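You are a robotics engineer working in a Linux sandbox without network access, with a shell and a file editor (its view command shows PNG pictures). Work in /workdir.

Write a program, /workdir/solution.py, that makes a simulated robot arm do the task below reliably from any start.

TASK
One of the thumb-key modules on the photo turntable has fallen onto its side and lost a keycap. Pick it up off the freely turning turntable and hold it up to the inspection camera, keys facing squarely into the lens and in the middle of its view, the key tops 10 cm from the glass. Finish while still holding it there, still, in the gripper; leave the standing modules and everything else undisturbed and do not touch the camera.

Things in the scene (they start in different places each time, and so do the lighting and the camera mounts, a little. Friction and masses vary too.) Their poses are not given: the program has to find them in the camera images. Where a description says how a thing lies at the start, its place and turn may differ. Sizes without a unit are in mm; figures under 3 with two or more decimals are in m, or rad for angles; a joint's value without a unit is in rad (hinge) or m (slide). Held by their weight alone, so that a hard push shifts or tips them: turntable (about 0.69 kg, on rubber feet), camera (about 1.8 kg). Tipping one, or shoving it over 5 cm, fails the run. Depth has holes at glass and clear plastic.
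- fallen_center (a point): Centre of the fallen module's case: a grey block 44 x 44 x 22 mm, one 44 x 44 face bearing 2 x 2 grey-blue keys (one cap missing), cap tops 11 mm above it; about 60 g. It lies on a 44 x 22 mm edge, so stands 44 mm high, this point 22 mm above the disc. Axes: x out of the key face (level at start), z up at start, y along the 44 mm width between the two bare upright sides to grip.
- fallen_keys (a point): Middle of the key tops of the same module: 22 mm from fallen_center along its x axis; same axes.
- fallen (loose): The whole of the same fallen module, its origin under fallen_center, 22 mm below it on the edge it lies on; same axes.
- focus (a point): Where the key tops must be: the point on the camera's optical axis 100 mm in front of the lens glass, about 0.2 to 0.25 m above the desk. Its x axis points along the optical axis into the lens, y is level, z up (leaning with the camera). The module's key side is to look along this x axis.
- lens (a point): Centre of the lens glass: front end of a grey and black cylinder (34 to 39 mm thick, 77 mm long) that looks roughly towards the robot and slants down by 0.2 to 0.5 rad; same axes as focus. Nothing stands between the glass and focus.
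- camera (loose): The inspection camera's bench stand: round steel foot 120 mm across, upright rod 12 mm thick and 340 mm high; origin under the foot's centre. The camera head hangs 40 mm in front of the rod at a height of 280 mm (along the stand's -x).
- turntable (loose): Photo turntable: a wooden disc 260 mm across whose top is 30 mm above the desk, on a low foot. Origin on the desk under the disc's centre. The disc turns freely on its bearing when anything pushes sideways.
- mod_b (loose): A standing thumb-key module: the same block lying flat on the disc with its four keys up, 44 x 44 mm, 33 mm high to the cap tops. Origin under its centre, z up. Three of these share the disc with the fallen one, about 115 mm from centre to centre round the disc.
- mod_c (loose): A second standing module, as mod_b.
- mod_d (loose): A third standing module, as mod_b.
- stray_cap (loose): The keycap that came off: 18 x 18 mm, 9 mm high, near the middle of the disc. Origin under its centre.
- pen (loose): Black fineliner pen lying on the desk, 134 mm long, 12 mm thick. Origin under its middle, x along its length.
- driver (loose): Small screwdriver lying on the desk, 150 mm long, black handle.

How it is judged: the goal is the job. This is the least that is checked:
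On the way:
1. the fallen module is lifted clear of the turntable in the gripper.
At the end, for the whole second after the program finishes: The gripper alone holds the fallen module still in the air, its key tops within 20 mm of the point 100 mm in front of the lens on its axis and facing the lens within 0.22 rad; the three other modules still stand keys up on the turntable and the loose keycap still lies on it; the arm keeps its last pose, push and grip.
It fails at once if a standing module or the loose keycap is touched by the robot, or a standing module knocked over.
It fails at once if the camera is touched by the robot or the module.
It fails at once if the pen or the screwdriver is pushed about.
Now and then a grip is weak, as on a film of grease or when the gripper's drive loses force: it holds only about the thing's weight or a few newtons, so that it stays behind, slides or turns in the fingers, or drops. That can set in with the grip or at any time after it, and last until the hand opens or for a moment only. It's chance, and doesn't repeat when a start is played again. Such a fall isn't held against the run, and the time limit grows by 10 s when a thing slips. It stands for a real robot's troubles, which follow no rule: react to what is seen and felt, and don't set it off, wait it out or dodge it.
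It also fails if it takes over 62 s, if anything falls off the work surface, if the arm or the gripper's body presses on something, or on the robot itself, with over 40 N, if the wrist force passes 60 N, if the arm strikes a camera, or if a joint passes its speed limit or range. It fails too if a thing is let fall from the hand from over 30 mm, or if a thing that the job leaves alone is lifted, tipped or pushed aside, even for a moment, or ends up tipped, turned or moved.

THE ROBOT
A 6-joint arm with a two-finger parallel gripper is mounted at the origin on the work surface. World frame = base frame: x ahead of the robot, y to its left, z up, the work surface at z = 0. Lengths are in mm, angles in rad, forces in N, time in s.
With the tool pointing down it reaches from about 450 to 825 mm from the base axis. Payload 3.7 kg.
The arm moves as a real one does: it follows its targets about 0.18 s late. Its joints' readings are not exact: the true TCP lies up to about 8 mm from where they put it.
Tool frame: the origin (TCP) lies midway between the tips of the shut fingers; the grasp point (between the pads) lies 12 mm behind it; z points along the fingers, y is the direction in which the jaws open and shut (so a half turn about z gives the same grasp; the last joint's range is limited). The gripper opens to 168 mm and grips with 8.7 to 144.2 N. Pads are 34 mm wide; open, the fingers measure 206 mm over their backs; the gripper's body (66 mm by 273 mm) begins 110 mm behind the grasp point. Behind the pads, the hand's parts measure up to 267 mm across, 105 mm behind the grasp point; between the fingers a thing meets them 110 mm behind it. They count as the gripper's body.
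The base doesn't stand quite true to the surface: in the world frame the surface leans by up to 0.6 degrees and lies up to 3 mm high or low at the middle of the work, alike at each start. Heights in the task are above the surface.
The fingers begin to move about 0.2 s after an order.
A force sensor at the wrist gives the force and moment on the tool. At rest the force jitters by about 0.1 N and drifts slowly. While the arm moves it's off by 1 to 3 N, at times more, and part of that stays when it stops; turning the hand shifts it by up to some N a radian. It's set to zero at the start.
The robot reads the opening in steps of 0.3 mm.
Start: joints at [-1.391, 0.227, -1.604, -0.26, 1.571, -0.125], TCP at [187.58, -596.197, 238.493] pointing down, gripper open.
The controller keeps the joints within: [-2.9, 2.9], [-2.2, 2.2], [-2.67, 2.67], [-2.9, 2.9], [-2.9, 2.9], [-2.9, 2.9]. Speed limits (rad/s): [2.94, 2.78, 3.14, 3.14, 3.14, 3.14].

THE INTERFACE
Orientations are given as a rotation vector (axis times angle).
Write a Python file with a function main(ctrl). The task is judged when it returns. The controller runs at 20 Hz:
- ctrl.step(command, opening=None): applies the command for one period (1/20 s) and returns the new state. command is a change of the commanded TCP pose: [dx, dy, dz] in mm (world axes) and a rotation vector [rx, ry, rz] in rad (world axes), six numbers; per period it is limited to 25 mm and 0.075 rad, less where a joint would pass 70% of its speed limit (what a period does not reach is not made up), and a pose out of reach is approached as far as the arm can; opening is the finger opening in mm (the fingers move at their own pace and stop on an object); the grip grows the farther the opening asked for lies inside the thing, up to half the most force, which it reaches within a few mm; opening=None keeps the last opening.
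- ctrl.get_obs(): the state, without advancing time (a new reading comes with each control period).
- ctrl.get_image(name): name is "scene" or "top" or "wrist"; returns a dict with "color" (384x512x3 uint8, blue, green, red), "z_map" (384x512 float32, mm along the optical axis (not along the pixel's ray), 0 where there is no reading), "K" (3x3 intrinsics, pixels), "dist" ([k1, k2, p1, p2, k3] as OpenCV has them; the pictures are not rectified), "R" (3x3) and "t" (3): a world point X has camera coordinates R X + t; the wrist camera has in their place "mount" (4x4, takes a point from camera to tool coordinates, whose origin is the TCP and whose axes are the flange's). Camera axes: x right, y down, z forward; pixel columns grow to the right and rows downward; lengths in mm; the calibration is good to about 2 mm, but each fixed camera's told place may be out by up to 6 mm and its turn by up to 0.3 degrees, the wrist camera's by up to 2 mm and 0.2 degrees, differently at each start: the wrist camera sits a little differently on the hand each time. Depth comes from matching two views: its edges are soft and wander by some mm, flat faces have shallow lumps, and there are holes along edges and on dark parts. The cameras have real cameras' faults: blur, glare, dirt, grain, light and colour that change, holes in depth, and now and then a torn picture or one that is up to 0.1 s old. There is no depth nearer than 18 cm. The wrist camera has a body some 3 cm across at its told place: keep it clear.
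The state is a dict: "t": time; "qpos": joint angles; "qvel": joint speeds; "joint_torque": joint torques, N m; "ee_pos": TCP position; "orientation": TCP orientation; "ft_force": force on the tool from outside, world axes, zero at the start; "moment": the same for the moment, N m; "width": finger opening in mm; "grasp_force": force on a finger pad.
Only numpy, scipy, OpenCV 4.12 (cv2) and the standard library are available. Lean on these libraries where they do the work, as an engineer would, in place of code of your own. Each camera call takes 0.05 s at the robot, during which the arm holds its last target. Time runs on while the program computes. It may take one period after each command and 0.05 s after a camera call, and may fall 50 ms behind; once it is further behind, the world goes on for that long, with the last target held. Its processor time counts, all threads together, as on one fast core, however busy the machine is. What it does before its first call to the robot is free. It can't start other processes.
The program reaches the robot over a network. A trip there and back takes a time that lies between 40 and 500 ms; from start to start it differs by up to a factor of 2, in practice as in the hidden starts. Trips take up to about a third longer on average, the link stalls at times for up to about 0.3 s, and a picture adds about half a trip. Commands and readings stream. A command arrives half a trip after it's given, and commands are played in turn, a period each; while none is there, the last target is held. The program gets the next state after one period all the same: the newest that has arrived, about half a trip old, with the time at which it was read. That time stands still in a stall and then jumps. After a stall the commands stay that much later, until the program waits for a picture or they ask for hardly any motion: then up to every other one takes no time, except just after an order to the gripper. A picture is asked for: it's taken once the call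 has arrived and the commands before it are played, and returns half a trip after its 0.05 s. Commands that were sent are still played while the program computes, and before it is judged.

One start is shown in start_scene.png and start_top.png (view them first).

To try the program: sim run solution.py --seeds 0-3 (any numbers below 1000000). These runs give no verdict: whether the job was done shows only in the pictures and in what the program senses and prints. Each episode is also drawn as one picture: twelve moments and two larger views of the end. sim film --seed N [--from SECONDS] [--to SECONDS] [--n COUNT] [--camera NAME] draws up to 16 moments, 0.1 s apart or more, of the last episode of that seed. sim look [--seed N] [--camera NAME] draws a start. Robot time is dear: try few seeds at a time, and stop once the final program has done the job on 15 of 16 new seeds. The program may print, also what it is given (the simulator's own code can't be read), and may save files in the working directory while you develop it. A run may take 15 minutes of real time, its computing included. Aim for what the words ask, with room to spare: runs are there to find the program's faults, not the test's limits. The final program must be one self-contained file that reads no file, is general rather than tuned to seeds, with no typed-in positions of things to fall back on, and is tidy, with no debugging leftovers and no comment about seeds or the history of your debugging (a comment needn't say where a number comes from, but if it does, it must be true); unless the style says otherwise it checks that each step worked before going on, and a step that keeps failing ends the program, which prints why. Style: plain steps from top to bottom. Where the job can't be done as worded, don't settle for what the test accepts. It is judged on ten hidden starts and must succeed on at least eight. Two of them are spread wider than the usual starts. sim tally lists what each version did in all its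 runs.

View /workdir/start_scene.png

View /workdir/start_top.png

```bash
cd /workdir; ls -la; sim --help; sim run --help; sim look --help; sim film --help; nproc; python3 -c "import matplotlib; print('mpl')"
```

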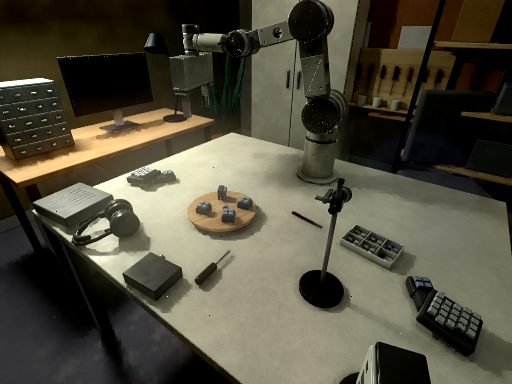

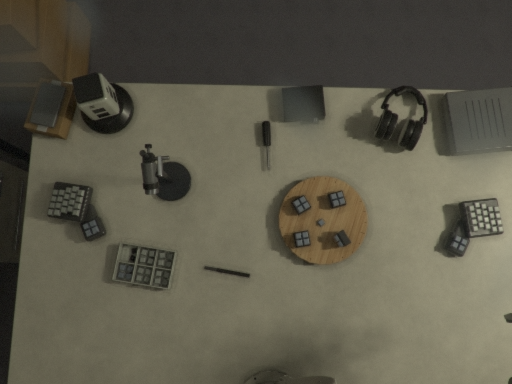

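```text
total 484
drwxr-xr-x  3 agent agent   4096 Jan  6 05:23 .
drwxr-xr-x 23 root  root    4096 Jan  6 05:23 ..
drwxr-xr-x  2 agent agent   4096 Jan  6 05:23 pics
-rw-r--r--  1 agent agent 251442 Jan  1  1970 start_scene.png
-rw-r--r--  1 agent agent 227057 Jan  1  1970 start_top.png
usage: sim [-h] {run,look,film,tally} ...

positional arguments:
  {run,look,film,tally}

options:
  -h, --help            show this help message and exit
usage: sim run [-h] [--seeds SEEDS] [--film] program

positional arguments:
  program

options:
  -h, --help     show this help message and exit
  --seeds SEEDS
  --film
usage: sim look [-h] [--seed SEED] [--camera CAMERA]

options:
  -h, --help       show this help message and exit
  --seed SEED
  --camera CAMERA
usage: sim film [-h] [--seed SEED] [--from START] [--to STOP] [--n N]
                [--camera CAMERA]

options:
  -h, --help       show this help message and exit
  --seed SEED
  --from START
  --to STOP
  --n N
  --camera CAMERA
4
Traceback (most recent call last):
  File "<string>", line 1, in <module>
    import matplotlib; print('mpl')
    ^^^^^^^^^^^^^^^^^
ModuleNotFoundError: No module named 'matplotlib'
```

```bash
cd /workdir; mkdir -p data; cat > grab.py <<'E'
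import numpy as np, pickle, time, os
def main(ctrl):
    o=ctrl.get_obs(); print(o)
    d={}
    for n in ("scene","top","wrist"):
        d[n]=ctrl.get_image(n); print(n,ctrl.get_obs()['t'],{k:v for k,v in d[n].items() if k not in("color","z_map")})
    d['top2']=ctrl.get_image('top'); d['scene2']=ctrl.get_image('scene')
    d['obs']=o
    k=len([f for f in os.listdir('data') if f.startswith('g')])
    pickle.dump(d,open(f'data/g{k}.pkl','wb'))
E
sim run grab.py --seeds 0-0; ls data pics; python3 -c "import cv2,scipy;print(cv2.__version__,scipy.__version__)"; for s in 1 2 3; do sim look --seed $s; done
```

```text
seed 0: ran (4.49 s)
  peaks (forces smoothed over 0.04 s; joint_speed as a share of its limit): {'wrist_N': 0.04, 'joint_speed': 0.0}
  printed:
    {'t': 0.0, 'qpos': array([-1.39110176,  0.22662445, -1.6042343 , -0.25952168,  1.5708041 ,
           -0.12510408]), 'qvel': array([ 6.92997543e-04, -4.52482228e-04, -1.29022974e-03, -1.08083692e-03,
           -1.40151851e-03, -9.59917547e-05]), 'joint_torque': array([ 1.47532827e-02, -5.00209805e+01,  3.70443001e+01, -8.80290442e+00,
           -3.14153989e-02,  2.86008309e-03]), 'ee_pos': array([ 187.55103042, -596.03460898,  238.34892848]), 'orientation': array([-2.53262711e+00,  1.85823374e+00,  6.08320528e-04]), 'ft_force': array([0., 0., 0.]), 'moment': array([-2.76109733e-05, -3.88495216e-04,  2.35004796e-04]), 'grasp_force': 0.0, 'width': 167.929}
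    scene 0.45 {'K': array([[278.93333333,   0.        , 255.76666667],
           [  0.        , 278.93333333, 191.76666667],
           [  0.        ,   0.        ,   1.        ]]), 'dist': array([0., 0., 0., 0., 0.]), 'R': array([[-6.03954100e-01,  7.97018985e-01,  4.27404077e-04],
           [ 4.06970403e-01,  3.08849429e-01, -8.59643601e-01],
           [-6.85284274e-01, -5.19011337e-01, -5.10894016e-01]]), 't': array([ 315.92529124,  -87.76230206, 1378.41519874])}
    top 1.05 {'K': array([[487.04,   0.  , 267.66],
           [  0.  , 487.04, 199.82],
           [  0.  ,   0.  ,   1.  ]]), 'dist': array([-0.0148,  0.    ,  0.    ,  0.    ,  0.    ]), 'R': array([[-0.0073303 , -0.9999335 ,  0.00890293],
           [-0.98672049,  0.00578818, -0.16232428],
           [ 0.16226195, -0.00997459, -0.9866973 ]]), 't': array([   2.85720778,  576.9990282 , 1349.30217664])}
    wrist 1.6667 {'K': array([[391.672,   0.   , 253.028],
           [  0.   , 391.672, 173.652],
           [  0.   ,   0.   ,   1.   ]]), 'dist': array([0., 0., 0., 0., 0.]), 'mount': array([[ 3.72342814e-05, -9.62338029e-01, -2.71855692e-01,
             9.27278271e+01],
           [ 9.99999922e-01, -7.12542702e-05,  3.89195354e-04,
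             1.05386452e-01],
           [-3.93908369e-04, -2.71855685e-01,  9.62337951e-01,
            -2.20257097e+02],
           [ 0.00000000e+00,  0.00000000e+00,  0.00000000e+00,
             1.00000000e+00]])}
1 run
data:
g0.pkl

pics:
4.12.0 1.16.1
picture: /workdir/pics/look_1.png
picture: /workdir/pics/look_2.png
picture: /workdir/pics/look_3.png
```

View /workdir/pics/look_1.png

View /workdir/pics/look_2.png

View /workdir/pics/look_3.png

```bash
cd /workdir; cat > u.py <<'E'
import numpy as np, pickle, cv2
from scipy.spatial.transform import Rotation as Rot
def load(f): return pickle.load(open(f,'rb'))
def dz(z,lo=None,hi=None):
    v=z[z>0]; lo=np.percentile(v,1) if lo is None else lo; hi=np.percentile(v,99) if hi is None else hi
    c=cv2.applyColorMap((np.clip((z-lo)/(hi-lo),0,1)*255).astype(np.uint8),cv2.COLORMAP_TURBO); c[z==0]=0; return c
def cloud(im,R=None,t=None):
    v,u=np.mgrid[:384,:512]; p=cv2.undistortPoints(np.stack([u,v],-1).reshape(-1,1,2).astype(float),im['K'],im['dist']).reshape(384,512,2)
    P=np.dstack([p,np.ones((384,512))])*im['z_map'][...,None]
    if R is None: R,t=im['R'],im['t']
    W=(P-t)@R; W[im['z_map']==0]=np.nan; return W
E
python3 -c "
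from u import *
d=load('data/g0.pkl')
r=[]
for n in ('top','scene'):
    W=cloud(d[n]); h=np.nan_to_num(W[...,2]+1000); r.append(np.hstack([d[n]['color'],dz(h,990,1090),dz(h,990,1350)]))
r.append(np.hstack([d['wrist']['color'],dz(d['wrist']['z_map']),d['wrist']['color']*0]))
cv2.imwrite('pics/a.png',np.vstack(r))
for n in ('top','scene'): print(-d[n]['R'].T@d[n]['t'])
"
```

View /workdir/pics/a.png

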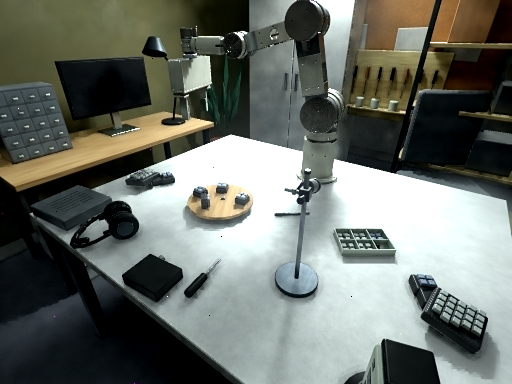

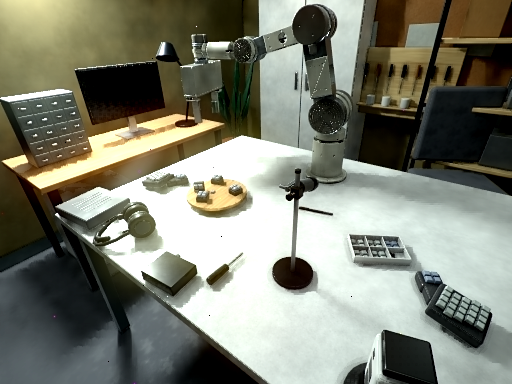

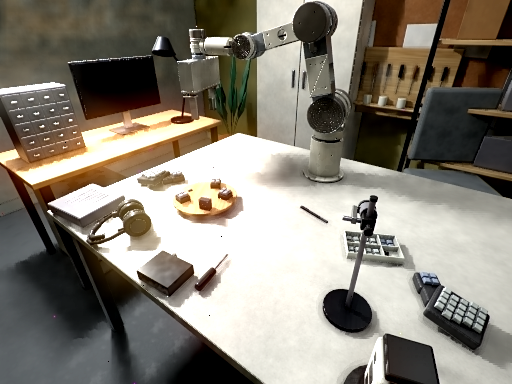

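```text
[ 350.41730095   12.97597209 1424.98833167]
[1171.1272936   490.71999642  628.64474763]
```

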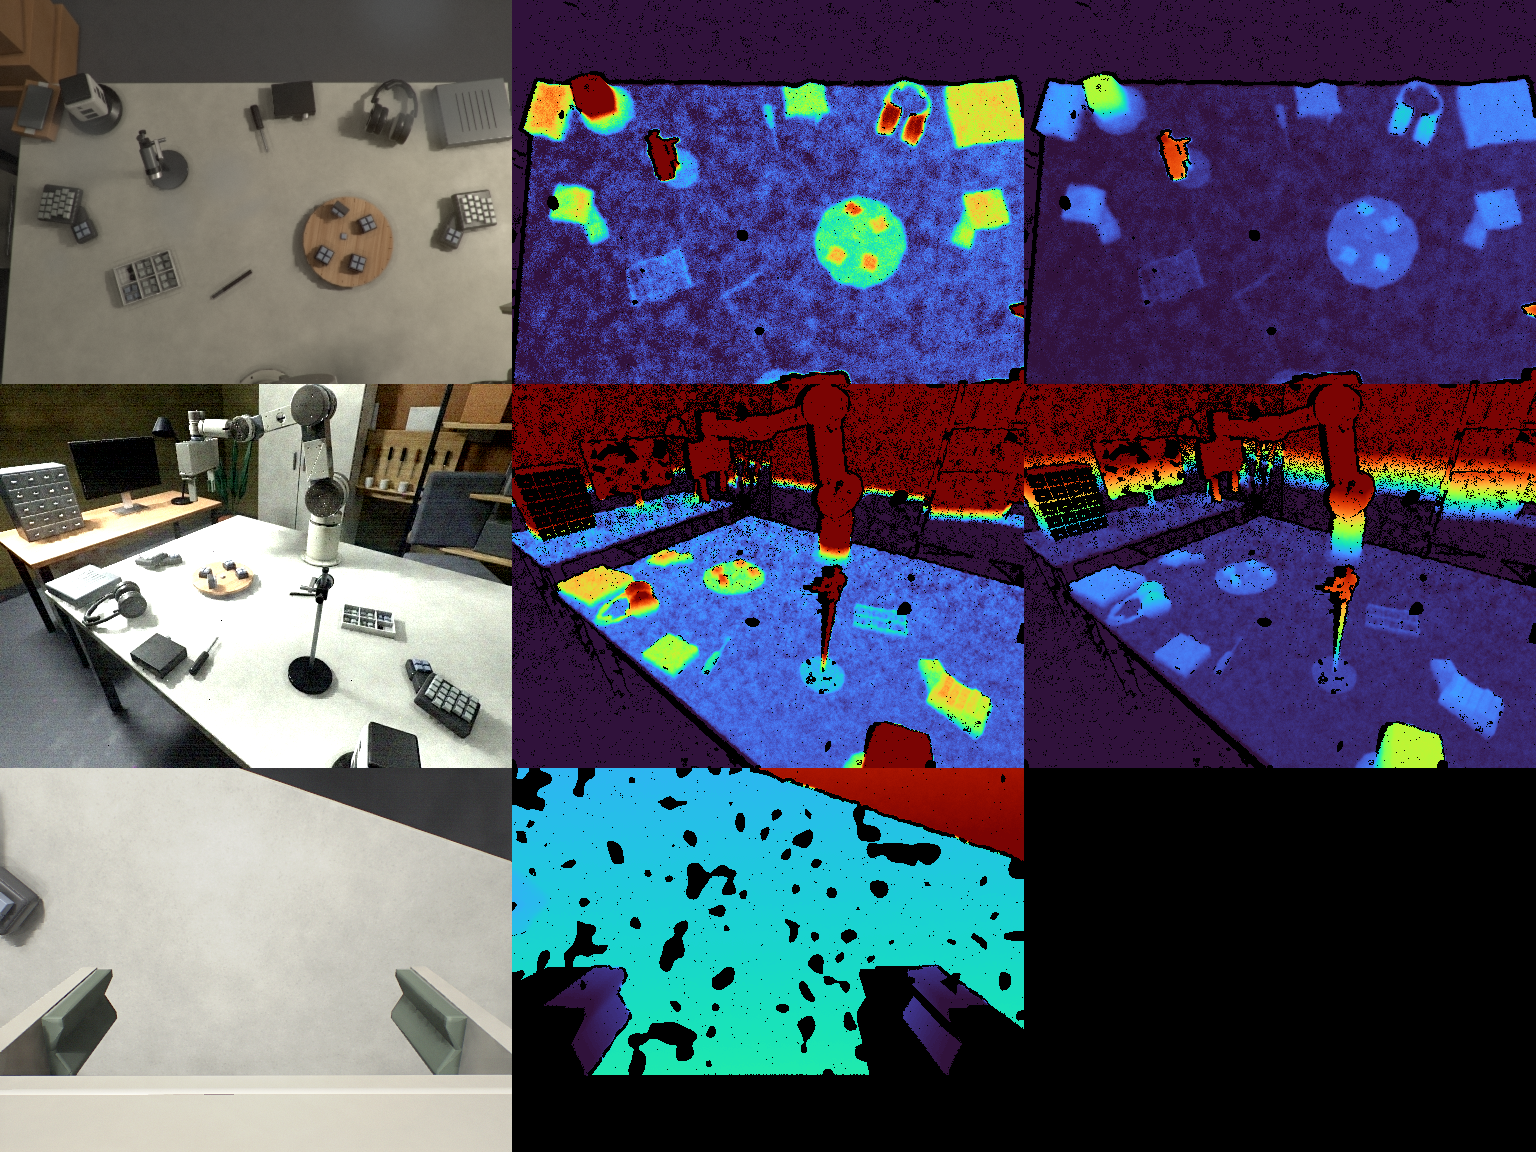

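```bash
cd /workdir; cat > explore.py <<'E'
import numpy as np, pickle, os, cv2
from scipy.spatial.transform import Rotation as Rot
from scipy import ndimage as ndi
def cloud(im):
    v,u=np.mgrid[:384,:512]; p=cv2.undistortPoints(np.stack([u,v],-1).reshape(-1,1,2).astype(float),im['K'],im['dist']).reshape(384,512,2)
    P=np.dstack([p,np.ones((384,512))])*im['z_map'][...,None]
    return ((P-im['t'])@im['R'])[im['z_map']>0]
def coarse(im):
    P=cloud(im); g=5.
    ix=((P[:,0]-100)/g).astype(int); iy=((P[:,1]+700)/g).astype(int); ok=(ix>=0)&(ix<190)&(iy>=0)&(iy<280)
    n=np.zeros((190,280),np.float32); s=n.copy()
    np.add.at(n,(ix[ok],iy[ok]),1); np.add.at(s,(ix[ok],iy[ok]),((P[ok,2]>16)&(P[ok,2]<85)))
    m=s/np.maximum(n,1); yy,xx=np.mgrid[-32:33,-32:33]; r=np.hypot(xx,yy)*g
    k=(r<125)/(r<125).sum()-((r>135)&(r<160))/((r>135)&(r<160)).sum()
    f=cv2.filter2D(m,-1,k,borderType=cv2.BORDER_CONSTANT); i,j=np.unravel_index(f.argmax(),f.shape)
    disc=np.array([100+g*(i+.5),-700+g*(j+.5)])
    H=P[(P[:,2]>255)&(P[:,2]<330)&(P[:,0]>350)&(P[:,1]>-300)]
    c=np.median(H,0); return disc,c
def Rt(yaw,pitch=0,roll=0): return Rot.from_euler('ZYX',[yaw,-pitch,np.pi+roll])
def main(ctrl):
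    log=[]; D={'views':[]}
    o=ctrl.get_obs(); st={'p':o['ee_pos'].copy(),'R':Rot.from_rotvec(o['orientation'])}
    def move(p,R,op=None):
        d=np.array(p)-st['p']; w=(R*st['R'].inv()).as_rotvec()
        n=int(max(np.linalg.norm(d)/17,np.linalg.norm(w)/.055,4)*1.57)+1
        s=np.diff((1-np.cos(np.linspace(0,np.pi,n+1)))/2)
        for a in s: log.append(ctrl.step(np.r_[d*a,w*a],op))
        st['p']=np.array(p,float); st['R']=R
        for _ in range(10): log.append(ctrl.step(np.zeros(6)))
    def snap(name):
        im=ctrl.get_image('wrist'); o=ctrl.step(np.zeros(6)); im['obs']=o; im['name']=name; D['views'].append(im)
        print(name,round(o['t'],2),(o['ee_pos']-st['p']).round(2),(Rot.from_rotvec(o['orientation'])*st['R'].inv()).as_rotvec().round(4),o['qpos'].round(2))
    D['top']=ctrl.get_image('top'); D['scene']=ctrl.get_image('scene')
    disc,head=coarse(D['top']); print(disc,head)
    a=np.arctan2(disc[1],disc[0]); u=np.array([np.cos(a),np.sin(a),0])
    move(np.r_[disc,200]-20*u,Rt(a,.1)); snap('disc')
    move(np.r_[disc,130],Rt(a+1.2,0),70); snap('disc2')
    b=np.arctan2(head[1],head[0]); u=np.array([np.cos(b),np.sin(b),0]); v=np.array([-u[1],u[0],0])
    h=np.r_[head[:2],280]
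    def lookat(R,dist,op=None):
        M=D['views'][0]['mount']; move(h-R.apply(M[:3,3]+dist*(M[:3,2]-.1*M[:3,1])),R,op)
    move(np.r_[disc,300],Rt(a,0.3),168)
    lookat(Rt(b,.6),340); snap('c1')
    lookat(Rt(b,1.0),330); snap('c2')
    lookat(Rt(b+.8,1.0),330); snap('c3')
    lookat(Rt(b+.9,.6,.4),340); snap('c4')
    D['log']=log; D['head']=h; D['disc']=disc
    k=len([f for f in os.listdir('data') if f.startswith('e')])
    pickle.dump(D,open(f'data/e{k}.pkl','wb'))
E
python3 -c "
from u import load; import explore
print(explore.coarse(load('data/g0.pkl')['top']))"; sim run explore.py --seeds 0-0
for s in 1 2 3 4 5 6 7 8 9 10 11 12; do sim look --seed $s --camera top >/dev/null; done; ls pics
```

```text
(array([ 462.5, -232.5]), array([647.86471369, 283.16436562, 286.95896391]))
seed 0: ran (20.98 s)
  peaks (forces smoothed over 0.04 s; joint_speed as a share of its limit): {'wrist_N': 2.8, 'joint_speed': 0.7}
  printed:
    [ 462.5 -232.5] [648.75181857 284.75307917 285.51948663]
    disc 4.38 [-0.   -0.27  0.19] [-0.0004 -0.0005 -0.0002] [-0.63 -0.18 -2.22 -0.58  1.59 -0.17]
    disc2 7.35 [ 0.04 -0.17  0.22] [ 0.0002 -0.0006 -0.    ] [-0.62  0.07 -2.16 -0.66  1.57 -1.35]
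    c1 13.13 [ 0.04 -0.27  0.21] [ 0.0002 -0.0006 -0.0002] [ 0.23 -0.14 -2.2  -1.08  1.67 -0.15]
    c2 14.89 [ 5.08  1.61 10.58] [-0.0326  0.0734 -0.0002] [ 0.19  0.27 -2.51 -2.12  1.75 -0.14]
    c3 17.2 [4.37 2.09 9.07] [-0.0774  0.0298 -0.0105] [-0.24  0.06 -2.08 -0.73  2.48 -1.36]
    c4 19.3 [0.26 1.68 6.5 ] [-0.0562 -0.0354 -0.019 ] [-0.09  0.65 -0.61  0.62  2.14 -1.6 ]
seed 0 drawn, picture: /workdir/pics/film_2_0.png
1 run
a.png
film_2_0.png
look_1.png
look_10.png
look_11.png
look_12.png
look_13.png
look_14.png
look_15.png
look_2.png
look_3.png
look_4.png
look_5.png
look_6.png
look_7.png
look_8.png
look_9.png
```

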